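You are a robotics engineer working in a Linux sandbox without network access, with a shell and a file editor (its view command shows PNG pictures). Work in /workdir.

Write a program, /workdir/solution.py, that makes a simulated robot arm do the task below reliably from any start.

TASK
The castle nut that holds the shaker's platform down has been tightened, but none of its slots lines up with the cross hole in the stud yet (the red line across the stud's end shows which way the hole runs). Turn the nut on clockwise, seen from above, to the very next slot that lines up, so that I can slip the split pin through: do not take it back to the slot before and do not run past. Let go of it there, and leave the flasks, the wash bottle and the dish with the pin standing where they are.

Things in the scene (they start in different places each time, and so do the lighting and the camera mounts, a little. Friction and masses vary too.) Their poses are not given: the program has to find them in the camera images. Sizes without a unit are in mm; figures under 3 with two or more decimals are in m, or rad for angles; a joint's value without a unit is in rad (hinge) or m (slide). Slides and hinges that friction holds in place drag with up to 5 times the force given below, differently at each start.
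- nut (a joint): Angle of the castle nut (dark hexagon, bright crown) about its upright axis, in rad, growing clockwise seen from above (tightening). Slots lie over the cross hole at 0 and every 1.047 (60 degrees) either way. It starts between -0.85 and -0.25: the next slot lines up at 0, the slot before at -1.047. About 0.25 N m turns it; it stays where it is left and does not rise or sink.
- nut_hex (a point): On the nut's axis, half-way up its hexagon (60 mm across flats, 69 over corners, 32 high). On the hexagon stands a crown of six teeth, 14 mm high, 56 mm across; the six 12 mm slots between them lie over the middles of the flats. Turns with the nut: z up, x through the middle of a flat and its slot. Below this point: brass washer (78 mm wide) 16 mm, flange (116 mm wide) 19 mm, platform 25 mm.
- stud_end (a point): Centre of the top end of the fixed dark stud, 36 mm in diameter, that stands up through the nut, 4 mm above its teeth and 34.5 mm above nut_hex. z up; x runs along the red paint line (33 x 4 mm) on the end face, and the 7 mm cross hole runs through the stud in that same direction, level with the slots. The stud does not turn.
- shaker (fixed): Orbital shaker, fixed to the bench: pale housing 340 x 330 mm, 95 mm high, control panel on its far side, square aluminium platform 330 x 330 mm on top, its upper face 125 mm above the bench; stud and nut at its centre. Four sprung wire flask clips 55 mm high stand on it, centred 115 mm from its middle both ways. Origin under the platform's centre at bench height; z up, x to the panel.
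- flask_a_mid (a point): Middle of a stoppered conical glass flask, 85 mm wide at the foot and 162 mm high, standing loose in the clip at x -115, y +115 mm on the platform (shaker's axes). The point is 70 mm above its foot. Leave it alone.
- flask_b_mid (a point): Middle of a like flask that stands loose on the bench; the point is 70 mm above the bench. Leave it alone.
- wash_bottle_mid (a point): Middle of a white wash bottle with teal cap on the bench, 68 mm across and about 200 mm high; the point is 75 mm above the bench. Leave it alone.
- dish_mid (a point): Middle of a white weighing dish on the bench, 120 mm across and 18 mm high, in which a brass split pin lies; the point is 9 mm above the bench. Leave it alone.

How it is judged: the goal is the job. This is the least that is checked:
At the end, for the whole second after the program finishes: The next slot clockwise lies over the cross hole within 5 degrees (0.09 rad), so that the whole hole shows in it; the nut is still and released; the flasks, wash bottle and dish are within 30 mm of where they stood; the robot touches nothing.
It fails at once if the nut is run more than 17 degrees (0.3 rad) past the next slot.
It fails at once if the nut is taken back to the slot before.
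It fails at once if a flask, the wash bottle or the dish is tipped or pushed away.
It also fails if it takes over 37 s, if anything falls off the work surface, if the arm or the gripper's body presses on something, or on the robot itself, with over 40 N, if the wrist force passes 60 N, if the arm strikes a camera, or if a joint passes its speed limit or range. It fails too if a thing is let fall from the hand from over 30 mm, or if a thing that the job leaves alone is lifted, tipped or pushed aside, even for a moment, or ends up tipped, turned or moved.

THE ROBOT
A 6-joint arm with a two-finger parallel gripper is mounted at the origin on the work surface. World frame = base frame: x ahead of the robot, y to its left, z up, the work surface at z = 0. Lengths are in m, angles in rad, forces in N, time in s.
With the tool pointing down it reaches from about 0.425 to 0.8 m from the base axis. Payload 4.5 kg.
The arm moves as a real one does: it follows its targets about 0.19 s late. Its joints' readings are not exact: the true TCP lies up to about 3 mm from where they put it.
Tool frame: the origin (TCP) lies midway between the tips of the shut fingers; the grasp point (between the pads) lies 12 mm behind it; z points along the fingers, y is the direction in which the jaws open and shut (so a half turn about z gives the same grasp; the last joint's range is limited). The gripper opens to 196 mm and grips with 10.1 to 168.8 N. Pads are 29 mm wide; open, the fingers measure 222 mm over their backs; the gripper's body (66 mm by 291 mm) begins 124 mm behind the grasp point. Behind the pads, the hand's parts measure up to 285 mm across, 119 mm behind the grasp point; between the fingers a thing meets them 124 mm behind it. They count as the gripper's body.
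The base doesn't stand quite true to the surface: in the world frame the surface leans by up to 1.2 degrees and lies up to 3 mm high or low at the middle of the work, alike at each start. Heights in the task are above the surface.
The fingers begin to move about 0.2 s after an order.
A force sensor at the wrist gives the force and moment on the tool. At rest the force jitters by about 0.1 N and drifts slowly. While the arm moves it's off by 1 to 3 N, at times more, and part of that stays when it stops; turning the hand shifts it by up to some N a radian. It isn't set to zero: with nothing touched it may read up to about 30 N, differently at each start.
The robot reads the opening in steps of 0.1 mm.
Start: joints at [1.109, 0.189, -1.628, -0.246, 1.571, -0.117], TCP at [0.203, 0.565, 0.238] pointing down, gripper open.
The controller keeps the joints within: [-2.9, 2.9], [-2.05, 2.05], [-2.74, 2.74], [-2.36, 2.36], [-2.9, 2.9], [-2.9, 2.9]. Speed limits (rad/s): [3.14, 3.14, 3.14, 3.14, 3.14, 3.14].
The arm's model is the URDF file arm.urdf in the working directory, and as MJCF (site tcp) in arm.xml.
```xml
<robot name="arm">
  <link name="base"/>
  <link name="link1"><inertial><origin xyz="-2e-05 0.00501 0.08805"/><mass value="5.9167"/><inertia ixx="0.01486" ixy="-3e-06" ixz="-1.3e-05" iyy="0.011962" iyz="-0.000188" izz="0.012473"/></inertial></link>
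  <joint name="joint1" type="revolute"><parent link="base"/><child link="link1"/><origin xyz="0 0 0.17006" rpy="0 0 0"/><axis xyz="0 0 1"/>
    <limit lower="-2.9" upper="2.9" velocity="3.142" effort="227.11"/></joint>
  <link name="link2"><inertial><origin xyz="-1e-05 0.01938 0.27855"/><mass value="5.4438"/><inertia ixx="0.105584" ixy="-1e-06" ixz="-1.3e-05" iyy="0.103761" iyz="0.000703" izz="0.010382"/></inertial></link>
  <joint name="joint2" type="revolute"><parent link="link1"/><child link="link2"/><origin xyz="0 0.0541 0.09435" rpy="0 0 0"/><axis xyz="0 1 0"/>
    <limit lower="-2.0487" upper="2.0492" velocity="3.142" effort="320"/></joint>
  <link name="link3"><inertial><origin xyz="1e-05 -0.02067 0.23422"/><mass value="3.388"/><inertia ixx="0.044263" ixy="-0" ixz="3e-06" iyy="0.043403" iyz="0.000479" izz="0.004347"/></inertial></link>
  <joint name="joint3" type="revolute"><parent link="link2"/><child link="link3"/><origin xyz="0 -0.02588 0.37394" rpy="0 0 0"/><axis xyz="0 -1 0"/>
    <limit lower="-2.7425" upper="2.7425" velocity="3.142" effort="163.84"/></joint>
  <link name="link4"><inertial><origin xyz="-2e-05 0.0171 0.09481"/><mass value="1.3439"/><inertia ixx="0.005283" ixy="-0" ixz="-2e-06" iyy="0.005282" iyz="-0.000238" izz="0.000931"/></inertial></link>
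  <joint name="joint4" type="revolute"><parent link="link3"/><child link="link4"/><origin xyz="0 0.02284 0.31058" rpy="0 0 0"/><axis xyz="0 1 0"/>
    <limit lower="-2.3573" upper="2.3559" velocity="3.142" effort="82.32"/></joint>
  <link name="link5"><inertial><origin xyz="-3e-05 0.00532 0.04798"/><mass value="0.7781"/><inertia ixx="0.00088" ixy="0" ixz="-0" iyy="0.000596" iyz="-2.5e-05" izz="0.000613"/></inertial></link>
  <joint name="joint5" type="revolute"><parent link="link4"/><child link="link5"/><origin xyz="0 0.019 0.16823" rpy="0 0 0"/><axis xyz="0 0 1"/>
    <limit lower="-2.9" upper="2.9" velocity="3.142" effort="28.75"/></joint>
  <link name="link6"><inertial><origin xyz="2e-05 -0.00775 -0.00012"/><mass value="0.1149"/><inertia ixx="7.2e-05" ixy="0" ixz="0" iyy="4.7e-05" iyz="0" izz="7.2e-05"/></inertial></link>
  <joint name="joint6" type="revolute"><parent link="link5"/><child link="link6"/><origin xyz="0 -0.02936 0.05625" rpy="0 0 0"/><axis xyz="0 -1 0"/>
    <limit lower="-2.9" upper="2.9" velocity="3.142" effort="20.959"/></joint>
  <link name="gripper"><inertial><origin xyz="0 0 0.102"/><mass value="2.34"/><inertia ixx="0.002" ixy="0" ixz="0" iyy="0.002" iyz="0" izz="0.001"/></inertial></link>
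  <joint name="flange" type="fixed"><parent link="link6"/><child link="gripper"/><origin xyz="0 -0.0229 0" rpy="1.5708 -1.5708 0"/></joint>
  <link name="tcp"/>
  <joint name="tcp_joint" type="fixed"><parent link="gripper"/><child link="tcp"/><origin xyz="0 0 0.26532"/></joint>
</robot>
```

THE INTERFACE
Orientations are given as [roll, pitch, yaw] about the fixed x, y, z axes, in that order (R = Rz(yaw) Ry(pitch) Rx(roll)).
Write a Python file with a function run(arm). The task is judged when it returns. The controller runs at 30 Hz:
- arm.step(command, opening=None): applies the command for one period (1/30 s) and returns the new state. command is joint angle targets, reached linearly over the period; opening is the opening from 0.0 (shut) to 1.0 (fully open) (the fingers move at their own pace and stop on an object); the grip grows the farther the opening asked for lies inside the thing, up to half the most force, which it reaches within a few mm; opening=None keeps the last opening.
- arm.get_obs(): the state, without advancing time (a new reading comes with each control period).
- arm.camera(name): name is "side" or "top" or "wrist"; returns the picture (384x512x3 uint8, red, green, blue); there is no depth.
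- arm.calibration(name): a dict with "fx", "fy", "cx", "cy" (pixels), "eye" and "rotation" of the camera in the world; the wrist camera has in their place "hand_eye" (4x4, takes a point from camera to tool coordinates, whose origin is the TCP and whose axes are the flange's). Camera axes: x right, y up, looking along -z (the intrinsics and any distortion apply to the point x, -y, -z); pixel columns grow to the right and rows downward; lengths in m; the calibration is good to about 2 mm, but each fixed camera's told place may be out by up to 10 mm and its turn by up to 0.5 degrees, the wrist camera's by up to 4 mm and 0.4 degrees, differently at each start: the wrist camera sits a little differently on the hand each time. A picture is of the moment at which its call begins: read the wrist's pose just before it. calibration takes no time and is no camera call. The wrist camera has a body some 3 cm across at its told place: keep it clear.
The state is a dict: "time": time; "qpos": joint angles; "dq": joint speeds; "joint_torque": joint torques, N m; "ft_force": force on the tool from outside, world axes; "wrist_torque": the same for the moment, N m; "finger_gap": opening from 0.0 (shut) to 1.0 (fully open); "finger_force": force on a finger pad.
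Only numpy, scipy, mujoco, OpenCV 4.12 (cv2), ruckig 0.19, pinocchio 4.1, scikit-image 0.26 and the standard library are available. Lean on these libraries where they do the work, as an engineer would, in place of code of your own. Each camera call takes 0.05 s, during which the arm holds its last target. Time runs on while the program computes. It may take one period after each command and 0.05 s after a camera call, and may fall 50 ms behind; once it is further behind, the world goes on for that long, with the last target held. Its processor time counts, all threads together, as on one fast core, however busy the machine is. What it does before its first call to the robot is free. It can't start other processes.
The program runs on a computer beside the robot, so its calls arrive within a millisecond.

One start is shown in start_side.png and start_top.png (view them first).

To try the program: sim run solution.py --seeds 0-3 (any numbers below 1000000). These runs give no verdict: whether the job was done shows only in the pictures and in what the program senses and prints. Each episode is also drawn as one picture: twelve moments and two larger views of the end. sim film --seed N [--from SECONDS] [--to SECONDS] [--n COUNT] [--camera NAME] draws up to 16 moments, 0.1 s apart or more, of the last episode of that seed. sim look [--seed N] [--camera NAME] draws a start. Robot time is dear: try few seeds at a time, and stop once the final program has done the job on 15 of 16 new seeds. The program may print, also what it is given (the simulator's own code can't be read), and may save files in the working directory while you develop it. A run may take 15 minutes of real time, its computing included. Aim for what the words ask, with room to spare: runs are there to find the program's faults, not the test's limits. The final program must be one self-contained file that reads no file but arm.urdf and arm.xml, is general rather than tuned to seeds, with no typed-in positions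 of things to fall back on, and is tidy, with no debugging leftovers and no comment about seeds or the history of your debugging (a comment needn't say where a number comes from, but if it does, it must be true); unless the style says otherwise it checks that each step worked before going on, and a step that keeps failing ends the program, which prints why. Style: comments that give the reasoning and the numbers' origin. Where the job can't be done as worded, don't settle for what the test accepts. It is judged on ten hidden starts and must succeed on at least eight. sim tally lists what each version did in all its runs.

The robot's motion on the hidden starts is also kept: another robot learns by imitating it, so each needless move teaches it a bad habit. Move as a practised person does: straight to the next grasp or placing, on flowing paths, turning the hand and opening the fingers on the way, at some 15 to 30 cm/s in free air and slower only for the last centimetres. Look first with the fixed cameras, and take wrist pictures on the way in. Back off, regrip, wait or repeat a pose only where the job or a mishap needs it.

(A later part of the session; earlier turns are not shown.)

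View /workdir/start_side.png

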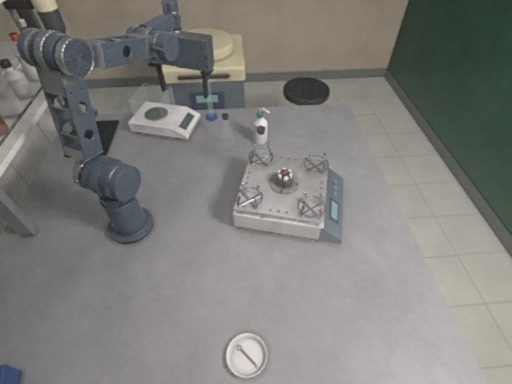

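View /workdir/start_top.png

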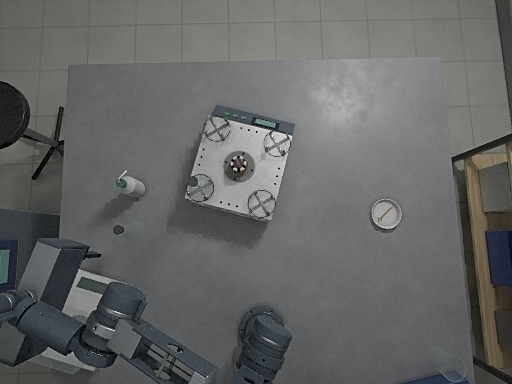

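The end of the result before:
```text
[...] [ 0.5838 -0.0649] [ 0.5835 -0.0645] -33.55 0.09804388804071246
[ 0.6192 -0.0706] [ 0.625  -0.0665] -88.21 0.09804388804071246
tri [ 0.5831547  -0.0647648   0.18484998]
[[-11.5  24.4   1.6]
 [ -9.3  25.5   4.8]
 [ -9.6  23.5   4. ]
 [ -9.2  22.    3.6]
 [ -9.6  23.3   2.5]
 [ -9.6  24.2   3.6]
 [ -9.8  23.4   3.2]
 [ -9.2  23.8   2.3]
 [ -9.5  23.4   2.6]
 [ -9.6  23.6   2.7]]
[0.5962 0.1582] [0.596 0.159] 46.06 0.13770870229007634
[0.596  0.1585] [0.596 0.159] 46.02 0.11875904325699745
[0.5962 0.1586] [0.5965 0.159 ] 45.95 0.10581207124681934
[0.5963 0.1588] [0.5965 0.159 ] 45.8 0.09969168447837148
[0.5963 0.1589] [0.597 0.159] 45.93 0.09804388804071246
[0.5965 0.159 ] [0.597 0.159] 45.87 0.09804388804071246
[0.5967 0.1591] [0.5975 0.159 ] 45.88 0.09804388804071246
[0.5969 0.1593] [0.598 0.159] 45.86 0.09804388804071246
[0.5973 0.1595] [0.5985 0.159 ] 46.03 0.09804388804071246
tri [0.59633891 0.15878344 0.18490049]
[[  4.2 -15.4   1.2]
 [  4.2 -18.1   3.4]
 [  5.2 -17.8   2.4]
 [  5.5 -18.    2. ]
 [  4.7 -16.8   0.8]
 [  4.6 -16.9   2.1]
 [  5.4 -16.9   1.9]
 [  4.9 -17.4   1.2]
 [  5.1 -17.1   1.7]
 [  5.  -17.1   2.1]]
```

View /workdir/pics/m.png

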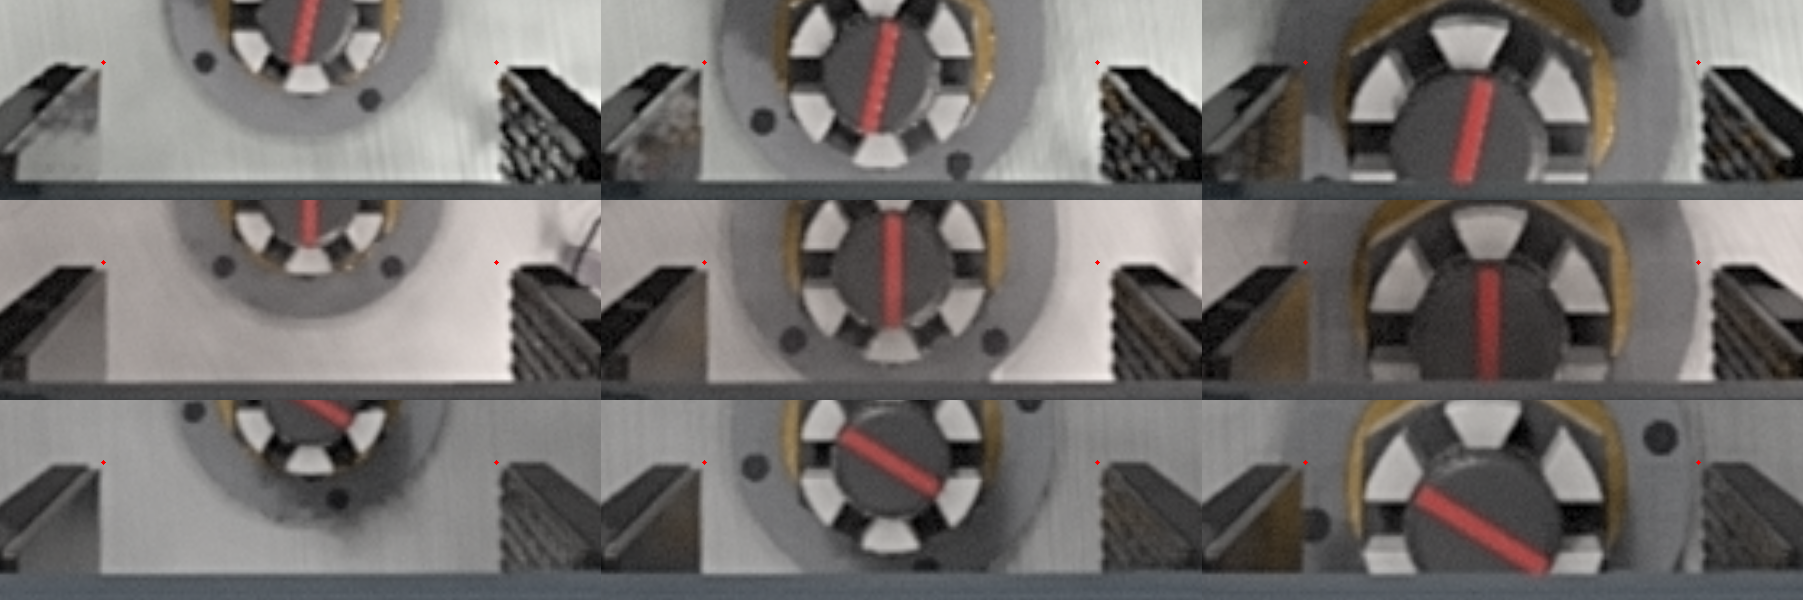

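```bash
cd /workdir; cat > solution.py <<'E'
"""Turn the shaker's castle nut clockwise until its next slot lies over the cross hole.

The top camera finds the nut and the shaker's heading. The hand arcs over the flasks and
down round the nut, and wrist pictures on the way in give the nut's axis, the slots'
direction and the hole's. The slots lie over the flats, so once two flats are gripped a
slot points along the jaws, and the hand need only turn through the angle measured.
A last picture, with the hand withdrawn, checks the result.

Units are m, rad, N and s. Directions grow anticlockwise seen from above, so tightening
lowers them. The tool always points down: a pose is [x, y, z, direction of the tool's x].
"""
from collections import namedtuple

import cv2
import numpy as np
import pinocchio as pin
from ruckig import InputParameter, OutputParameter, Result, Ruckig
from scipy.interpolate import BSpline
from scipy.ndimage import gaussian_filter1d, map_coordinates
from scipy.spatial.transform import Rotation

DT = 1 / 30

# Sizes from the task's description.
PITCH = np.pi / 3                 # from slot to slot
FLATS = 0.060
Z_HEX = 0.125 + 0.025             # platform, then up to the hexagon's middle
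Z_STUD = Z_HEX + 0.0345
Z_TEETH = Z_STUD - 0.004
TURN_MIN, TURN_MAX = 0.25, 0.85   # how far the nut starts short of the slot
CLIP_DISTANCE = 0.115 * np.sqrt(2)
FULL_GAP = 0.196
REACH = 0.8

# Heights of the fingertips.
Z_CROSS = 0.125 + 0.162 + 0.050   # 50 mm over the flask on the platform, which is in the way
Z_GRIP = Z_HEX - 0.005            # 11 mm over the washer, leaving 21 mm of pad on the flats
Z_CLEAR = Z_STUD + 0.060          # high enough for the gripper's body not to hide the crown

GAP_OPEN = FLATS + 0.026          # 13 mm a side: about twice the wrist camera's worst error
GAP_NEAR = FLATS + 0.008          # from here on the jaws close slowly
GAP_GRIP = FLATS - 0.006          # full grip: 84 N across 29 mm pads holds 2.4 N m, and
                                  # the nut needs 1.25 N m at most
GAP_SLACK = 0.002                 # pads askew on the flats stand 0.5 mm wider per degree

YIELD_RATE = 1e-4                 # m/s per N: slow, since the arm answers 0.19 s late
FORCE_NOISE = 2.0                 # the sensor is off by 1 to 3 N in motion
FORCE_BUMP = 15.0                 # well over that error: something has been touched
FORCE_LIMIT = 45.0                # three quarters of what the wrist may bear
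ALIGNED = np.radians(2.5)         # half the 5 degrees within which the whole hole shows
TRIES = 3


class Failure(Exception):
    """A step did not work; the message says why."""


def wrap(angle, period):
    """The equivalent angle nearest to zero."""
    return (angle + period / 2) % period - period / 2


# ---------------------------------------------------------------- seeing

Nut = namedtuple("Nut", "centre slot hole")   # axis (x, y); directions of a slot and the hole


def grid(half, step):
    """x and y of a square grid round the origin."""
    count = round(half / step)
    ticks = np.arange(-count, count + 1) * step
    return np.meshgrid(ticks, ticks)


class View:
    """A picture, with the camera's intrinsics and its pose in some frame."""

    def __init__(self, image, lens, rotation, eye):
        self.image, self.lens = image.astype(np.float32), lens
        self.rotation, self.eye = rotation, np.asarray(eye)

    def project(self, x, y, z):
        """Pixel columns and rows of points at height z."""
        p = (np.stack([x, y, np.full_like(x, z)], -1) - self.eye) @ self.rotation
        return (self.lens["cx"] - self.lens["fx"] * p[..., 0] / p[..., 2],
                self.lens["cy"] + self.lens["fy"] * p[..., 1] / p[..., 2])

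    def plan(self, centre, z, half, step):
        """A square of the plane at height z, free of perspective: colours, x and y."""
        x, y = grid(half, step)
        x, y = x + centre[0], y + centre[1]
        col, row = np.float32(self.project(x, y, z))
        colours = cv2.remap(self.image, col, row, cv2.INTER_LINEAR, borderMode=cv2.BORDER_REPLICATE)
        return colours, x, y


def find_crown(view, near, half, step):
    """The nut's axis and a slot's direction, searched for in a square round `near`.

    Round the axis, bright teeth and dark slots make a wave of six periods. The axis is
    where that wave explains most of a ring's variance; its troughs are the slots.
    """
    colours, x, y = view.plan(near, Z_TEETH, half, step)
    white = colours.min(axis=2)                       # brass and red paint count as dark
    u, v = grid(0.028, step)
    radius, angle = np.hypot(u, v), np.arctan2(v, u)
    ring = (radius > 0.019) & (radius < 0.027)        # 1 mm inside the teeth's 18 to 28 mm

    def ring_mean(picture, weight=1.0):
        return cv2.filter2D(picture, -1, np.float32(weight * ring / ring.sum()))

    wave = ring_mean(white, np.cos(6 * angle)) + 1j * ring_mean(white, np.sin(6 * angle))
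    variance = ring_mean(white ** 2) - ring_mean(white) ** 2
    share = 2 * abs(wave) ** 2 / (variance + 10 ** 2)  # under 10 grey levels it is noise
    best = np.unravel_index(share.argmax(), share.shape)
    if share[best] < 0.5:         # measured: about 0.8 on the crown, up to 0.35 elsewhere
        raise Failure("the nut's crown is not to be seen")
    return np.array([x[best], y[best]]), float(np.angle(-wave[best])) / 6


def find_hole(view, centre):
    """The cross hole's direction: the long axis of the red paint on the stud's end."""
    colours, x, y = view.plan(centre, Z_STUD, 0.020, 0.0004)
    on_stud = np.hypot(x - centre[0], y - centre[1]) < 0.019
    red = (colours[..., 0] - colours[..., 1:].max(axis=2)) * on_stud
    plain, paint = np.percentile(red[on_stud], [50, 96])   # paint covers 12 % of this disc
    if paint - plain < 15:
        raise Failure("there is no red paint to be seen on the stud")
    # A soft threshold round half the contrast keeps the edges' sub-pixel places.
    m = cv2.moments(np.clip((red - plain) / (paint - plain) - 0.3, 0, 0.4))
    axis = complex(m["mu20"] - m["mu02"], 2 * m["mu11"]) / (m["mu20"] + m["mu02"])
    if abs(axis) < 0.85:                              # 0.97 for 33 x 4 mm, 0 for a disc
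        raise Failure("the red on the stud does not look like a line")
    return np.angle(axis) / 2


def find_shaker_heading(view, centre):
    """The direction of the shaker's x, from the thin dark rings of its four clips.

    They repeat every quarter turn; x is the one that points away from the robot.
    """
    grey = cv2.cvtColor(view.image, cv2.COLOR_RGB2GRAY)
    wire = cv2.morphologyEx(grey, cv2.MORPH_BLACKHAT, np.ones((3, 3), np.uint8))
    wire = cv2.GaussianBlur(wire, (0, 0), 0.7)
    headings = np.arctan2(centre[1], centre[0]) + np.radians(np.arange(-45, 45))
    corners = headings[:, None, None] + np.radians([45, 135, 225, 315])[:, None]
    ring = 0.046 * np.exp(1j * np.radians(np.arange(0, 360, 6)))   # just round a flask's foot
    points = complex(*centre) + CLIP_DISTANCE * np.exp(1j * corners) + ring
    col, row = view.project(points.real, points.imag, 0.125 + 0.050)   # near the clips' tops
    score = map_coordinates(wire, [row, col], order=1).mean(axis=(1, 2))
    if score.max() < 1.4 * np.median(score):          # measured: about 3 times the median
        raise Failure("the shaker's clips are not to be seen")
    return headings[score.argmax()]


def find_jaw_middle(view, gap):
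    """The tool y at which the middle between the fingertips appears (view in tool axes).

    It truly lies at 0, so this is the wrist camera's error along the jaws: the one
    direction in which an error would make the closing fingers push on the fixed stud.
    """
    step = 0.0005
    colours, x, y = view.plan((0, 0), 0, gap / 2 + 0.012, step)
    across = np.log(colours[:, abs(x[0]) < 0.006].mean(axis=(1, 2)) + 10)
    slope = gaussian_filter1d(across, 1, order=1)
    shift, spread = np.meshgrid(np.arange(-0.006, 0.006, step / 4),   # the error is under 6 mm
                                gap / 2 + np.arange(-0.001, 0.003, step / 4))
    # Going outward, the picture must darken at both fingers.
    left, right = (np.maximum(-side * np.interp(shift + side * spread, y[:, 0], slope), 0)
                   for side in (1, -1))
    if (left * right).max() < 0.03 ** 2:
        raise Failure("the fingertips are not to be seen")
    return shift.flat[(left * right).argmax()]


def look_from_top(arm):
    """The nut's axis (good to a centimetre or two), a slot's direction, the shaker's heading."""
    lens = arm.calibration("top")
    rotation = Rotation.from_euler("xyz", lens["rotation"]).as_matrix()
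    view = View(arm.camera("top"), lens, rotation, lens["eye"])
    half = 0.6 * REACH            # a square that takes in the bench ahead of the robot
    centre, slot = find_crown(view, (half, 0), half, 0.002)
    return centre, slot, find_shaker_heading(view, centre)


def look_from_wrist(hand, near):
    """The nut as the wrist camera sees it, within 30 mm of where it is expected."""
    lens = hand.arm.calibration("wrist")
    state = hand.arm.get_obs()
    image = hand.arm.camera("wrist")
    mount = np.array(lens["hand_eye"])
    in_tool = View(image, lens, mount[:3, :3], mount[:3, 3])
    mount[1, 3] -= find_jaw_middle(in_tool, state["finger_gap"] * FULL_GAP)
    camera = hand.tool_frame(state["qpos"]) @ mount
    view = View(image, lens, camera[:3, :3], camera[:3, 3])
    centre, slot = find_crown(view, near, 0.030 + 0.028, 0.0005)
    return Nut(centre, slot, find_hole(view, centre))


def retried(look, *args):
    """Look again if a picture is of no use."""
    for _ in range(TRIES - 1):
        try:
            return look(*args)
        except Failure as why:
            print(f"Looking again: {why}.")
    return look(*args)


# ---------------------------------------------------------------- moving

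class Hand:
    """The arm, commanded by the pose of its downward tool and the gap between its pads."""

    def __init__(self, arm):
        self.arm = arm
        self.model = pin.buildModelFromUrdf("arm.urdf")
        self.data = self.model.createData()
        self.tcp = self.model.getFrameId("tcp")
        self.state = arm.get_obs()
        self.joints = np.array(self.state["qpos"])
        self.target = self.pose

    @property
    def pose(self):
        frame = self.tool_frame(self.state["qpos"])
        return np.append(frame[:3, 3], np.arctan2(frame[1, 0], frame[0, 0]))

    @property
    def gap(self):
        return self.state["finger_gap"] * FULL_GAP

    @property
    def force(self):
        return np.array(self.state["ft_force"])

    def tool_frame(self, joints):
        pin.framesForwardKinematics(self.model, self.data, np.asarray(joints))
        return self.data.oMf[self.tcp].homogeneous.copy()

    def step(self, target, gap):
        """Command one period. Targets lie close together, so three Newton steps will do."""
        self.target = np.array(target)
        down = pin.rpy.rpyToMatrix(np.pi, 0, float(target[3]))
        for _ in range(3):
            frame = self.tool_frame(self.joints)
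            error = np.append(self.target[:3] - frame[:3, 3], pin.log3(down @ frame[:3, :3].T))
            jacobian = pin.computeFrameJacobian(self.model, self.data, self.joints, self.tcp,
                                                pin.LOCAL_WORLD_ALIGNED)
            self.joints = self.joints + np.linalg.solve(jacobian, error)
        if np.linalg.norm(error) > 1e-3 or np.any(abs(self.joints) > self.model.upperPositionLimit):
            raise Failure("the nut is out of the arm's reach")
        self.state = self.arm.step(self.joints, gap / FULL_GAP)

    def step_yielding(self, direction, gap, rest_force):
        """A period on the nut: the stud cannot give, so the hand drifts the way it is pushed."""
        force = self.force - rest_force
        size = np.linalg.norm(force)
        if size > FORCE_LIMIT:
            raise Failure(f"the nut pushes on the hand with {size:.0f} N")
        drift = YIELD_RATE * DT * force * (1 - FORCE_NOISE / max(size, FORCE_NOISE))
        self.step(np.append(self.target[:3] + drift, direction), gap)


class Glide:
    """Jerk-limited motion from rest to rest, a value per period; the goal may change under way."""

    def __init__(self, start, goal, speed, acceleration, braking=None):
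        count = len(start)
        self.planner = Ruckig(count, DT)
        self.now, self.next = InputParameter(count), OutputParameter(count)
        self.now.current_position = list(start)
        self.now.max_velocity = speed
        self.now.max_acceleration = acceleration
        self.now.min_acceleration = [-a for a in braking or acceleration]
        self.now.max_jerk = [a / 0.15 for a in acceleration]   # 0.15 s to full acceleration
        self.aim(goal)

    def aim(self, goal):
        self.now.target_position = list(goal)
        self.done = False

    def advance(self):
        self.done = self.planner.update(self.now, self.next) == Result.Finished
        self.next.pass_to_input(self.now)
        return np.array(self.next.new_position)

    def __iter__(self):
        while not self.done:
            yield self.advance()


def grip_pose(centre, slot, preferred):
    """The pose with the jaws square on two flats whose direction is nearest to `preferred`."""
    return np.array([*centre, Z_GRIP, preferred + wrap(slot + np.pi / 2 - preferred, PITCH)])


def arc(start, end):
    """A path that climbs, crosses over the flasks and comes straight down: points, lengths."""
    span = end[:2] - start[:2]
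    guides = [start, [*(start[:2] + 0.15 * span), Z_CROSS], [*(start[:2] + 0.7 * span), Z_CROSS],
              [*end[:2], Z_CROSS], [*end[:2], Z_CLEAR], end]
    points = BSpline([0, 0, 0, 0, 1, 2, 3, 3, 3, 3], np.array(guides), 3)(np.linspace(0, 3, 600))
    return points, np.append(0, np.cumsum(np.linalg.norm(np.diff(points, axis=0), axis=1)))


def check_untouched(hand, free_force):
    if np.linalg.norm(hand.force - free_force) > FORCE_BUMP:
        raise Failure("the fingers touched something on the way down round the nut")


def approach(hand, centre, slot, heading):
    """One sweep to the grip pose, corrected by wrist pictures. Returns the nut as last seen."""
    # The gripper's long body comes down to the stopper of the flask on the platform, which
    # stands at 135 degrees from the shaker's x. With the tool's x at -45 degrees the body is
    # broadside to it; centring the longest turn there keeps some 40 mm between them.
    start = hand.target
    goal = grip_pose(centre, slot, heading - np.pi / 4 + TURN_MAX / 2)
    points, lengths = arc(start[:3], goal[:3])
    # Path left at each picture. The first leaves room to take up the top camera's error;
    # the second is close up, but before the gripper's body hides the crown.
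    pictures = [0.20, 0.09]
    correction = Glide(np.zeros(4), np.zeros(4), [0.05, 0.05, 0.05, 0.3], [0.2, 0.2, 0.2, 1.0])
    start_gap, free_force = hand.gap, hand.force
    for (gone,) in Glide([0], [lengths[-1]], [0.27], [0.6], braking=[0.2]):
        # Direction and gap are ready 0.15 m before the end, as the descent begins.
        part = min(gone / (lengths[-1] - 0.15), 1)
        part = part ** 2 * (3 - 2 * part)
        pose = [np.interp(gone, lengths, axis) for axis in points.T]
        pose.append(start[3] + part * (goal[3] - start[3]))
        hand.step(pose + correction.advance(), start_gap + part * (GAP_OPEN - start_gap))
        if not pictures:
            check_untouched(hand, free_force)
        elif lengths[-1] - gone < pictures[0]:
            pictures.pop(0)
            nut = retried(look_from_wrist, hand, centre)
            correction.aim(grip_pose(nut.centre, nut.slot, goal[3]) - goal)
            free_force = hand.force
    return nut


def straight(hand, goal):
    """Poses for a short move up or down over the nut."""
    return Glide(hand.target, goal, [0.2, 0.2, 0.2, 1.0], [0.5, 0.5, 0.5, 2.0])


def descend(hand, nut):
    """Go back down round the nut from just above it."""
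    free_force = hand.force
    for pose in straight(hand, grip_pose(nut.centre, nut.slot, hand.target[3])):
        hand.step(pose, GAP_OPEN)
        check_untouched(hand, free_force)


def grip(hand):
    """Close on two flats. Returns what the force sensor reads here with nothing touched."""
    readings = []
    for gap in np.linspace(GAP_OPEN, GAP_NEAR, 12):   # meanwhile the lagging arm comes to rest
        hand.step(hand.target, gap)
        readings.append(hand.force)
    rest_force = np.mean(readings[-4:], axis=0)
    # The last 8 periods cover the fingers' delay of 0.2 s.
    for gap in [*np.linspace(GAP_NEAR, GAP_GRIP, 18), *[GAP_GRIP] * 8]:
        hand.step_yielding(hand.target[3], gap, rest_force)
    if abs(hand.gap - FLATS) > GAP_SLACK:
        raise Failure(f"the jaws stand {hand.gap * 1000:.1f} mm apart: not on the nut's flats")
    return rest_force


def turn(hand, clockwise, rest_force):
    """Turn the gripped nut through an angle, watching that it stays square in the jaws."""
    goal = hand.target[3] - clockwise
    for (direction,) in Glide([hand.target[3]], [goal], [0.6], [1.5]):
        hand.step_yielding(direction, GAP_GRIP, rest_force)
        if hand.gap > FLATS + GAP_SLACK:
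            raise Failure("the nut forces the jaws apart instead of turning")
    for _ in range(20):                               # until the lagging wrist has arrived
        if abs(hand.pose[3] - goal) < 0.003:
            break
        hand.step_yielding(goal, GAP_GRIP, rest_force)


def withdraw(hand):
    """Let go, and rise straight up as soon as the pads are off the nut."""
    for _ in range(45):
        hand.step(hand.target, GAP_OPEN)
        if hand.gap > GAP_NEAR:
            break
    else:
        raise Failure("the fingers do not open")
    x, y, _, direction = hand.target
    for pose in straight(hand, [x, y, Z_CLEAR, direction]):
        hand.step(pose, GAP_OPEN)
    for _ in range(6):                                # the arm's lag
        hand.step(hand.target, GAP_OPEN)


def align_nut(hand):
    """Do the job. Returns the clockwise angle that is left between slot and hole."""
    nut = approach(hand, *retried(look_from_top, hand.arm))
    remaining = (nut.slot - nut.hole) % PITCH         # to the next slot, never the one before
    if not TURN_MIN - 0.1 < remaining < TURN_MAX + 0.1:
        raise Failure(f"the turn measures {np.degrees(remaining):.1f} degrees, which cannot be right")
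    for attempt in range(TRIES):
        print(f"Turning the nut {np.degrees(remaining):.1f} degrees clockwise.")
        if attempt:
            descend(hand, nut)
        rest_force = grip(hand)
        turn(hand, remaining, rest_force)
        withdraw(hand)
        # The nut stayed square in the jaws, so the wanted slot is now the nearest one.
        nut = retried(look_from_wrist, hand, nut.centre)
        remaining = wrap(nut.slot - nut.hole, PITCH)
        if abs(remaining) < ALIGNED:
            return remaining
    raise Failure(f"the slot is still {np.degrees(remaining):.1f} degrees off after {TRIES} tries")


def run(arm):
    cv2.setNumThreads(1)          # all threads' processor time counts
    hand = Hand(arm)
    try:
        remaining = align_nut(hand)
        side = "short of" if remaining > 0 else "past"
        print(f"Done: the slot lies {np.degrees(abs(remaining)):.1f} degrees {side} the hole.")
    except Failure as why:
        print(f"Stopped: {why}.")
        if hand.target[2] < Z_STUD:                   # do not stay on the nut
            withdraw(hand)
E
cat > rec.txt <<'E'

import pickle
class Rec:
    def __init__(s,a): s.a=a;s.log=[];s.pics=[]
    def step(s,q,o=None):
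        r=s.a.step(q,o);s.log.append((q.copy(),o,r));return r
    def get_obs(s): return s.a.get_obs()
    def calibration(s,n): return s.a.calibration(n)
    def camera(s,n):
        o=s.a.get_obs();i=s.a.camera(n);s.pics.append((n,o,i,s.a.calibration(n)));return i
_run=run;_f=find_jaw_middle;_l=look_from_wrist
def find_jaw_middle(*a):
    r=_f(*a);print('jaw %.2f'%(r*1e3),end=' ');return r
def look_from_wrist(*a):
    r=_l(*a);print(r.centre,np.degrees(r[1:]).round(2));return r
def run(arm):
    r=Rec(arm);_run(r);n='d/r_%d.pkl'%(int(r.pics[0][2].sum())%100000);print(n)
    pickle.dump((r.log,r.pics),open(n,'wb'))
E
cat > show.py <<'E'
import sys,pickle,numpy as np,pinocchio as pin
np.set_printoptions(suppress=True,linewidth=200,precision=1,floatmode='fixed')
M=pin.buildModelFromUrdf('arm.urdf');X=M.createData();F=M.getFrameId('tcp')
def P(q):
    pin.framesForwardKinematics(M,X,q);T=X.oMf[F].homogeneous;return np.r_[T[:3,3]*1e3,np.degrees(np.arctan2(T[1,0],T[0,0]))]
log,pics=pickle.load(open(sys.argv[1],'rb'))
k=[i for i,l in enumerate(log) if l[1]*196<69][0];f0=log[k][2]['ft_force'];t0=log[k][2]['wrist_torque']
for i in range(int(sys.argv[2]) if len(sys.argv)>2 else k-14,len(log),2):
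    q,g,o=log[i];p=P(o['qpos']);v=np.linalg.norm((p-P(log[i-1][2]['qpos']))[:3])/(o['time']-log[i-1][2]['time'])
    print('%.2f'%o['time'],P(q),p,'v%.0f g %.1f %.1f F%.0f'%(v,g*196,o['finger_gap']*196,o['finger_force']),o['ft_force']-f0,'%.2f'%(o['wrist_torque']-t0)[2])
E
cat solution.py rec.txt > dev.py; sim run dev.py --seeds 6; python3 show.py d/r_*.pkl 80
```

```text
seed 6: ran (10.44 s, 0.07 s of it while the program computed)
  peaks (forces smoothed over 0.04 s; joint_speed as a share of its limit): {'wrist_N': 12.02, 'joint_speed': 0.2}
  printed:
    jaw 2.25 [ 0.5835 -0.0625] [ -3.56 -33.48]
    jaw 2.00 [ 0.584 -0.063] [ -3.65 -33.82]
    Turning the nut 30.2 degrees clockwise.
    jaw 2.00 [ 0.584 -0.063] [ 26.25 -33.58]
    Done: the slot lies 0.2 degrees past the hole.
    d/r_50365.pkl
seed 6 drawn, picture: /workdir/pics/film_10_6.png
1 run
2.83 [524.8  26.2 332.8 -28.0] [498.7  69.7 336.7 -21.7] v269 g 91.7 99.8 F0 [-0.1 -1.4  2.7] 0.01
2.89 [534.0  10.9 330.6 -29.6] [507.9  54.3 335.8 -24.0] v269 g 90.0 97.2 F0 [-1.8 -1.1 -0.8] -0.01
2.96 [543.1  -4.3 327.3 -31.0] [517.2  38.9 334.6 -26.1] v270 g 88.5 94.9 F0 [-1.1 -1.1 -0.6] -0.01
3.02 [551.9 -19.1 322.4 -32.0] [526.4  23.6 332.8 -27.9] v270 g 87.4 92.7 F0 [-1.1 -0.0  0.3] -0.00
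3.14 [560.4 -33.1 314.8 -32.8] [540.9  -1.0 327.7 -30.4] v217 g 86.6 89.6 F0 [1.1 2.3 0.9] -0.01
3.21 [567.9 -44.4 304.0 -33.3] [547.8 -12.5 324.3 -31.4] v209 g 86.1 88.3 F0 [1.1 1.1 3.6] -0.01
3.27 [573.8 -51.8 290.6 -33.4] [555.2 -23.9 318.7 -32.1] v226 g 86.0 87.6 F0 [-0.9 -1.9  1.1] -0.00
3.34 [578.0 -55.9 276.1 -33.5] [562.6 -34.6 310.8 -32.7] v229 g 86.0 86.9 F0 [1.1 1.2 2.9] 0.00
3.41 [580.6 -58.3 261.7 -33.5] [568.9 -43.3 300.0 -33.0] v230 g 86.0 86.4 F0 [0.1 0.3 2.3] -0.01
3.48 [581.9 -59.8 247.9 -33.6] [573.9 -49.8 287.2 -33.3] v227 g 86.0 86.0 F0 [ 0.4 -0.4  0.7] -0.00
3.54 [582.6 -60.9 234.8 -33.6] [577.5 -54.2 273.6 -33.4] v219 g 86.0 86.0 F0 [ 0.4 -2.1 -1.8] -0.00
3.66 [583.0 -61.6 222.7 -33.6] [580.8 -58.7 251.3 -33.5] v172 g 86.0 86.0 F0 [-0.5 -0.5 -1.7] -0.00
3.73 [583.5 -62.3 211.4 -33.6] [582.0 -60.1 241.6 -33.6] v146 g 86.0 86.0 F0 [ 0.7 -0.4  0.3] -0.01
3.79 [583.8 -62.7 201.0 -33.7] [583.0 -61.2 231.7 -33.6] v153 g 86.0 86.0 F0 [0.3 0.6 0.5] 0.00
3.86 [583.9 -62.8 191.4 -33.7] [583.6 -62.0 221.2 -33.6] v159 g 86.0 86.0 F0 [ 0.4  0.3 -0.6] -0.00
3.92 [584.0 -62.9 182.8 -33.7] [584.0 -62.6 210.7 -33.6] v155 g 86.0 86.0 F0 [ 0.9  0.2 -1.7] -0.01
3.99 [584.0 -63.0 175.0 -33.7] [584.2 -62.9 200.9 -33.7] v145 g 86.0 86.0 F0 [-0.2  0.4  0.1] 0.00
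4.06 [584.0 -63.0 168.2 -33.7] [584.3 -63.1 191.7 -33.7] v135 g 86.0 86.0 F0 [-0.4 -0.1 -0.2] 0.01
4.12 [584.0 -63.0 162.2 -33.7] [584.3 -63.2 183.4 -33.7] v123 g 86.0 86.0 F0 [-0.4 -0.2 -1.2] 0.01
4.19 [584.0 -63.0 157.1 -33.7] [584.4 -63.3 175.9 -33.7] v110 g 86.0 86.0 F0 [ 1.1  1.2 -0.1] -0.01
4.26 [584.0 -63.0 152.9 -33.7] [584.4 -63.3 169.2 -33.7] v94 g 86.0 86.0 F0 [0.1 0.3 0.1] -0.00
4.33 [584.0 -63.0 149.6 -33.7] [584.4 -63.3 163.4 -33.7] v85 g 86.0 86.0 F0 [0.0 0.7 0.4] 0.00
4.39 [584.0 -63.0 147.2 -33.7] [584.3 -63.3 158.3 -33.7] v74 g 86.0 86.0 F0 [ 0.2  0.9 -0.6] 0.00
4.46 [584.0 -63.0 145.7 -33.7] [584.2 -63.3 154.0 -33.7] v62 g 86.0 86.0 F0 [ 0.2  0.7 -0.9] -0.01
4.53 [584.0 -63.0 145.0 -33.7] [584.1 -63.3 150.7 -33.7] v47 g 86.0 86.0 F0 [-0.3 -0.4 -0.3] 0.00
4.59 [584.0 -63.0 145.0 -33.7] [584.1 -63.2 148.3 -33.7] v31 g 86.0 86.0 F0 [-0.1 -0.3 -0.2] 0.01
4.66 [584.0 -63.0 145.0 -33.7] [584.0 -63.3 146.9 -33.7] v18 g 84.4 86.0 F0 [-0.2 -0.2  0.0] 0.00
4.72 [584.0 -63.0 145.0 -33.7] [584.1 -63.3 146.1 -33.7] v10 g 81.1 86.0 F0 [-0.0  0.1 -0.0] 0.01
4.79 [584.0 -63.0 145.0 -33.7] [584.1 -63.2 145.7 -33.7] v6 g 77.8 86.0 F0 [ 0.2 -0.1  0.1] -0.00
4.86 [584.0 -63.0 145.0 -33.7] [584.1 -63.3 145.5 -33.7] v2 g 74.5 85.2 F0 [ 0.0 -0.0  0.1] 0.00
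4.92 [584.0 -63.0 145.0 -33.7] [584.1 -63.3 145.3 -33.7] v2 g 71.3 82.5 F0 [0.0 0.1 0.0] -0.00
4.99 [584.0 -63.0 145.0 -33.7] [584.1 -63.2 145.2 -33.7] v1 g 68.0 79.3 F0 [0.0 0.0 0.0] 0.00
5.06 [584.0 -63.0 145.0 -33.7] [584.0 -63.3 145.2 -33.7] v1 g 67.2 76.2 F0 [-0.0  0.0  0.2] -0.01
5.12 [584.0 -63.0 145.0 -33.7] [584.0 -63.3 145.1 -33.7] v1 g 65.5 72.9 F0 [ 0.1 -0.1 -0.1] -0.01
5.19 [584.0 -63.0 145.0 -33.7] [584.0 -63.2 145.1 -33.7] v1 g 63.9 69.6 F0 [-0.1 -0.1  0.0] -0.00
5.26 [584.0 -63.0 145.0 -33.7] [584.0 -63.2 145.1 -33.7] v1 g 62.2 68.0 F0 [-0.1  0.0 -0.1] 0.00
5.33 [584.0 -63.0 145.0 -33.7] [584.0 -63.1 145.0 -33.7] v1 g 60.6 66.4 F0 [-0.1 -0.1 -0.0] -0.01
5.39 [584.0 -63.0 145.0 -33.7] [584.0 -63.1 145.0 -33.7] v1 g 58.9 64.7 F0 [-0.1 -0.0  0.0] -0.00
5.46 [584.0 -63.0 145.0 -33.7] [584.0 -63.0 145.0 -33.6] v2 g 57.3 63.1 F0 [-0.1  0.0  0.2] 0.00
5.53 [584.0 -63.0 145.0 -33.7] [584.0 -63.0 145.0 -33.7] v1 g 55.6 61.4 F0 [-0.1  0.1  0.2] -0.01
5.59 [584.0 -63.0 145.0 -33.7] [584.0 -63.1 145.0 -33.6] v3 g 54.0 59.8 F12 [-3.8 -1.2  3.1] 0.00
5.66 [584.0 -63.0 145.0 -33.7] [583.9 -63.2 145.0 -33.7] v1 g 54.0 59.7 F84 [-4.6 -0.5  4.0] -0.01
5.72 [584.0 -63.0 145.0 -33.7] [583.9 -63.2 145.0 -33.7] v1 g 54.0 59.7 F84 [-4.6 -0.4  4.1] -0.02
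5.79 [583.9 -63.0 145.1 -33.7] [583.9 -63.2 145.0 -33.7] v1 g 54.0 59.7 F84 [-4.8 -0.5  4.1] -0.02
5.86 [583.9 -63.0 145.1 -33.7] [584.0 -63.2 145.0 -33.7] v1 g 54.0 59.7 F84 [-4.6 -0.4  4.1] -0.02
5.92 [583.9 -63.0 145.1 -33.7] [583.9 -63.1 145.0 -33.6] v1 g 54.0 59.7 F84 [-4.4 -0.5  4.4] -0.01
5.99 [583.9 -63.0 145.1 -33.9] [583.9 -63.1 145.0 -33.7] v2 g 54.0 59.7 F84 [-4.4 -0.4  4.3] -0.02
6.06 [583.9 -63.0 145.1 -34.4] [583.9 -63.1 145.0 -33.7] v1 g 54.0 59.7 F84 [-4.4 -0.6  4.4] 0.16
6.12 [583.8 -63.0 145.1 -35.3] [583.9 -63.1 145.0 -33.7] v1 g 54.0 59.7 F84 [-4.2 -1.1  4.5] 0.91
6.19 [583.8 -63.0 145.2 -36.6] [583.9 -63.2 145.0 -34.2] v1 g 54.0 59.7 F84 [-4.6 -0.8  4.9] 0.89
6.26 [583.8 -63.0 145.2 -38.3] [583.9 -63.2 145.0 -34.9] v2 g 54.0 59.7 F84 [-4.4 -0.6  5.9] 0.90
6.33 [583.8 -63.0 145.2 -40.3] [583.9 -63.2 145.0 -36.0] v1 g 54.0 59.7 F84 [-4.8 -0.3  5.9] 0.90
6.39 [583.7 -63.0 145.3 -42.5] [583.9 -63.2 145.0 -37.4] v2 g 54.0 59.7 F84 [-5.6  0.0  7.1] 0.91
6.46 [583.7 -63.0 145.3 -44.8] [583.9 -63.2 144.9 -39.1] v1 g 54.0 59.7 F84 [-6.4 -0.2  7.5] 0.92
6.53 [583.7 -63.0 145.3 -47.1] [583.9 -63.2 144.9 -41.0] v1 g 54.0 59.7 F84 [-7.9  0.3  8.8] 0.93
6.59 [583.6 -63.0 145.4 -49.4] [583.9 -63.2 145.0 -43.1] v0 g 54.0 59.7 F84 [-7.5 -0.1  8.1] 0.94
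6.66 [583.6 -63.0 145.4 -51.7] [583.9 -63.2 145.0 -45.3] v1 g 54.0 59.7 F84 [-6.6  0.5  7.7] 0.94
6.72 [583.6 -63.0 145.5 -54.0] [583.8 -63.3 145.0 -47.6] v2 g 54.0 59.7 F84 [-4.4  1.4  6.9] 0.94
6.79 [583.5 -63.0 145.5 -56.3] [583.8 -63.3 145.0 -49.8] v1 g 54.0 59.7 F84 [-3.7  0.3  7.3] 0.98
6.86 [583.5 -63.0 145.5 -58.4] [583.8 -63.3 145.0 -52.1] v1 g 54.0 59.7 F84 [-2.9  0.3  6.2] 0.98
6.92 [583.5 -63.0 145.6 -60.2] [583.8 -63.3 145.0 -54.4] v1 g 54.0 59.7 F84 [-2.1  0.3  5.8] 0.98
6.99 [583.5 -63.0 145.6 -61.7] [583.7 -63.3 145.0 -56.5] v1 g 54.0 59.7 F84 [-1.9  0.3  5.3] 1.02
7.06 [583.5 -63.0 145.6 -62.7] [583.7 -63.3 145.0 -58.4] v1 g 54.0 59.6 F84 [-1.7  0.8  5.4] 1.02
7.12 [583.5 -63.0 145.6 -63.4] [583.7 -63.4 145.0 -60.0] v0 g 54.0 59.6 F84 [-0.9  0.6  4.9] 1.03
7.19 [583.5 -63.0 145.7 -63.7] [583.7 -63.3 145.0 -61.3] v1 g 54.0 59.6 F84 [0.0 0.3 3.8] 1.04
7.26 [583.5 -63.0 145.7 -63.8] [583.6 -63.4 145.0 -62.3] v2 g 54.0 59.6 F84 [ 2.8 -0.5  0.6] 1.04
7.33 [583.5 -63.0 145.7 -63.8] [583.6 -63.3 145.0 -63.0] v1 g 54.0 59.6 F84 [ 6.4 -1.1 -2.5] 1.04
7.39 [583.5 -63.0 145.6 -63.8] [583.6 -63.3 145.0 -63.3] v1 g 54.0 59.6 F84 [ 7.3 -1.3 -3.4] 1.04
7.46 [583.6 -63.0 145.6 -63.8] [583.6 -63.4 145.0 -63.5] v2 g 54.0 59.6 F84 [ 7.3 -1.7 -3.5] 1.04
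7.53 [583.6 -63.0 145.6 -63.8] [583.6 -63.4 145.0 -63.7] v1 g 54.0 59.6 F84 [ 7.2 -1.8 -3.5] 1.05
7.59 [583.6 -63.0 145.6 -63.8] [583.6 -63.3 145.0 -63.7] v1 g 86.0 59.6 F84 [ 7.0 -1.8 -3.2] 1.06
7.66 [583.6 -63.0 145.6 -63.8] [583.6 -63.3 145.0 -63.7] v1 g 86.0 59.6 F84 [ 7.1 -1.6 -3.2] 1.05
7.72 [583.6 -63.0 145.6 -63.8] [583.6 -63.3 145.0 -63.8] v1 g 86.0 59.6 F84 [ 7.1 -1.6 -3.2] 1.06
7.79 [583.6 -63.0 145.6 -63.8] [583.6 -62.9 145.0 -63.9] v5 g 86.0 67.1 F0 [0.2 0.0 0.2] 0.15
7.86 [583.6 -63.0 145.6 -63.8] [583.6 -62.8 145.1 -63.9] v2 g 86.0 79.4 F0 [ 0.1 -0.0  0.1] 0.15
7.92 [583.6 -63.0 146.2 -63.8] [583.5 -62.8 145.2 -63.9] v1 g 86.0 84.4 F0 [ 0.2 -0.1  0.1] 0.16
7.99 [583.6 -63.0 148.2 -63.8] [583.4 -62.7 145.3 -63.9] v3 g 86.0 85.6 F0 [ 0.1 -0.1 -0.0] 0.16
8.06 [583.6 -63.0 152.3 -63.8] [583.0 -62.7 145.6 -63.9] v9 g 86.0 85.9 F0 [ 0.0 -0.2 -1.0] 0.15
8.12 [583.6 -63.0 158.7 -63.8] [582.9 -62.6 147.1 -63.9] v29 g 86.0 85.9 F0 [-0.4 -0.1 -0.7] 0.16
8.19 [583.6 -63.0 167.3 -63.8] [583.0 -62.7 150.4 -63.8] v56 g 86.0 86.0 F0 [-0.1 -0.2 -0.9] 0.16
8.26 [583.6 -63.0 178.1 -63.8] [583.2 -62.7 155.7 -63.8] v87 g 86.0 86.0 F0 [ 0.8  0.3 -2.5] 0.15
8.32 [583.6 -63.0 190.2 -63.8] [583.4 -62.7 162.9 -63.8] v116 g 86.0 86.0 F0 [-0.1 -0.2 -0.3] 0.15
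8.39 [583.6 -63.0 202.7 -63.8] [583.5 -62.8 171.8 -63.8] v140 g 86.0 86.0 F0 [-0.6 -0.2 -1.1] 0.16
8.46 [583.6 -63.0 214.5 -63.8] [583.8 -62.8 182.4 -63.8] v163 g 86.0 86.0 F0 [-0.9  0.4  0.0] 0.15
8.53 [583.6 -63.0 224.8 -63.8] [584.0 -62.9 193.8 -63.8] v173 g 86.0 86.0 F0 [-0.6  0.3  0.6] 0.15
8.59 [583.6 -63.0 233.0 -63.8] [584.1 -62.9 205.2 -63.8] v170 g 86.0 86.0 F0 [-0.4 -0.2  0.6] 0.16
8.66 [583.6 -63.0 238.9 -63.8] [584.2 -63.0 215.8 -63.8] v155 g 86.0 86.0 F0 [ 0.0 -0.5  1.7] 0.16
8.72 [583.6 -63.0 242.5 -63.8] [584.2 -62.9 225.0 -63.8] v132 g 86.0 86.0 F0 [-0.3 -0.2  1.8] 0.16
8.79 [583.6 -63.0 244.2 -63.8] [584.2 -62.9 232.4 -63.8] v103 g 86.0 86.0 F0 [ 0.3 -0.1  1.1] 0.16
8.86 [583.6 -63.0 244.5 -63.8] [584.1 -62.9 237.6 -63.8] v71 g 86.0 86.0 F0 [-0.3 -0.2  1.6] 0.16
8.93 [583.6 -63.0 244.5 -63.8] [583.9 -62.9 240.8 -63.8] v41 g 86.0 86.0 F0 [-0.4  0.1  1.0] 0.16
8.99 [583.6 -63.0 244.5 -63.8] [583.7 -62.9 242.4 -63.8] v21 g 86.0 86.0 F0 [0.3 0.2 0.7] 0.15
9.06 [583.6 -63.0 244.5 -63.8] [583.6 -62.8 243.3 -63.8] v11 g 86.0 86.0 F0 [ 0.2 -0.1  0.3] 0.15
```

View /workdir/pics/film_10_6.png

```bash
cd /workdir; cat > clear.py <<'E'
# geometric clearance of fingers and gripper body from flask A along planned paths
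from solution import *
rng=np.random.default_rng(0);worst=[9,9];q6=[]
for _ in range(1500):
    b=rng.uniform(-.4,.45);c=rng.uniform(.48,.68)*np.array([np.cos(b),np.sin(b)]);h=b+rng.uniform(-.6,.6)
    s=np.array([.203,.565,.238,1.226]);g=grip_pose(c,rng.uniform(0,2),h-np.pi/4+TURN_MAX/2)
    P,L=arc(s[:3],g[:3]);k=np.minimum(L/(L[-1]-.15),1);k=k*k*(3-2*k);yaw=s[3]+k*(g[3]-s[3]);gap=.196+k*(GAP_OPEN-.196)
    P=np.vstack([P,[P[-1]]*20]);yaw=np.r_[yaw,g[3]-np.linspace(0,.85,20)];gap=np.r_[gap,[GAP_OPEN]*20]
    f=(complex(*c)+CLIP_DISTANCE*np.exp(1j*(h+.75*np.pi))-(P[:,0]+1j*P[:,1]))*np.exp(-1j*yaw)
    for i,(hx,hy,dz) in enumerate([(.016,gap/2+.013,0),(.035,.146,.131)]):
        for z,r in((.29,.02),(.2,.04)):
            d=np.maximum(np.hypot(np.maximum(abs(f.real)-hx,0),np.maximum(abs(f.imag)-hy,0))-r,0)
            worst[i]=min(worst[i],np.hypot(d,np.maximum(P[:,2]+dz-z,0)).min())
    q6.append(b-yaw[-1])
print(worst,min(q6),max(q6))
E
python3 clear.py; sim run dev.py --seeds 0-3
```

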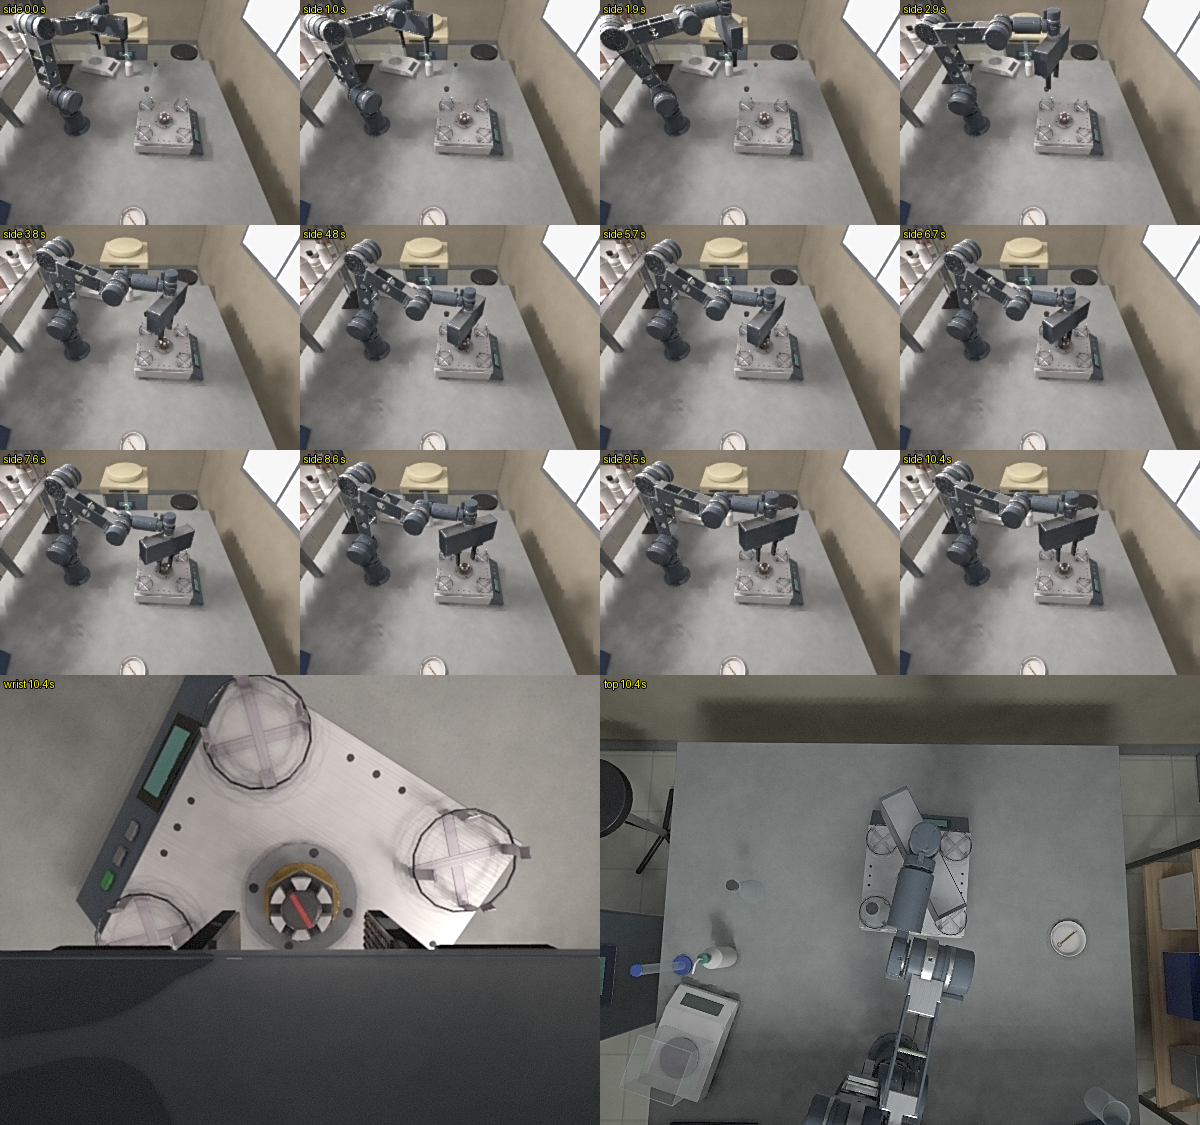

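```text
[np.float64(0.03755629682317606), np.float64(0.039855438129512505)] 0.11887632679353277 2.324705525023214
seed 0: ran (11.11 s, 0.07 s of it while the program computed)
  peaks (forces smoothed over 0.04 s; joint_speed as a share of its limit): {'wrist_N': 14.08, 'joint_speed': 0.2}
  printed:
    jaw 1.38 [ 0.597  -0.0905] [-1.69 22.89]
    jaw 1.50 [ 0.598  -0.0915] [-1.59 22.9 ]
    Turning the nut 35.5 degrees clockwise.
    jaw 1.75 [ 0.599  -0.0915] [22.9  22.96]
    Done: the slot lies 0.1 degrees past the hole.
    d/r_87144.pkl
seed 1: ran (9.54 s, 0.07 s of it while the program computed)
  peaks (forces smoothed over 0.04 s; joint_speed as a share of its limit): {'wrist_N': 5.74, 'joint_speed': 0.2}
  printed:
    jaw -2.00 [0.578 0.181] [23.44 -0.08]
    jaw -2.00 [0.5785 0.1805] [23.5  -0.19]
    Turning the nut 23.7 degrees clockwise.
    jaw -1.75 [0.579 0.181] [-0.19 -0.18]
    Done: the slot lies 0.0 degrees past the hole.
    d/r_54453.pkl
seed 2: ran (10.04 s, 0.07 s of it while the program computed)
  peaks (forces smoothed over 0.04 s; joint_speed as a share of its limit): {'wrist_N': 5.01, 'joint_speed': 0.21}
  printed:
    jaw 2.00 [ 0.5405 -0.0805] [-13.98  89.04]
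    jaw 1.75 [ 0.5415 -0.0805] [-14.02  89.14]
    Turning the nut 16.8 degrees clockwise.
    jaw 1.75 [ 0.542  -0.0805] [29.14 89.17]
    Done: the slot lies 0.0 degrees past the hole.
    d/r_56067.pkl
seed 3: ran (10.47 s, 0.07 s of it while the program computed)
  peaks (forces smoothed over 0.04 s; joint_speed as a share of its limit): {'wrist_N': 7.14, 'joint_speed': 0.21}
  printed:
    jaw 1.25 [ 0.5165 -0.104 ] [-27.07 -55.73]
    jaw 0.50 [ 0.517 -0.105] [-27.33 -55.79]
    Turning the nut 28.5 degrees clockwise.
    jaw 0.75 [ 0.517  -0.1055] [  4.24 -55.7 ]
    Done: the slot lies 0.1 degrees past the hole.
    d/r_70033.pkl
seed 0 drawn, picture: /workdir/pics/film_14_0.png
seed 1 drawn, picture: /workdir/pics/film_14_1.png
seed 2 drawn, picture: /workdir/pics/film_14_2.png
seed 3 drawn, picture: /workdir/pics/film_14_3.png
4 run
```

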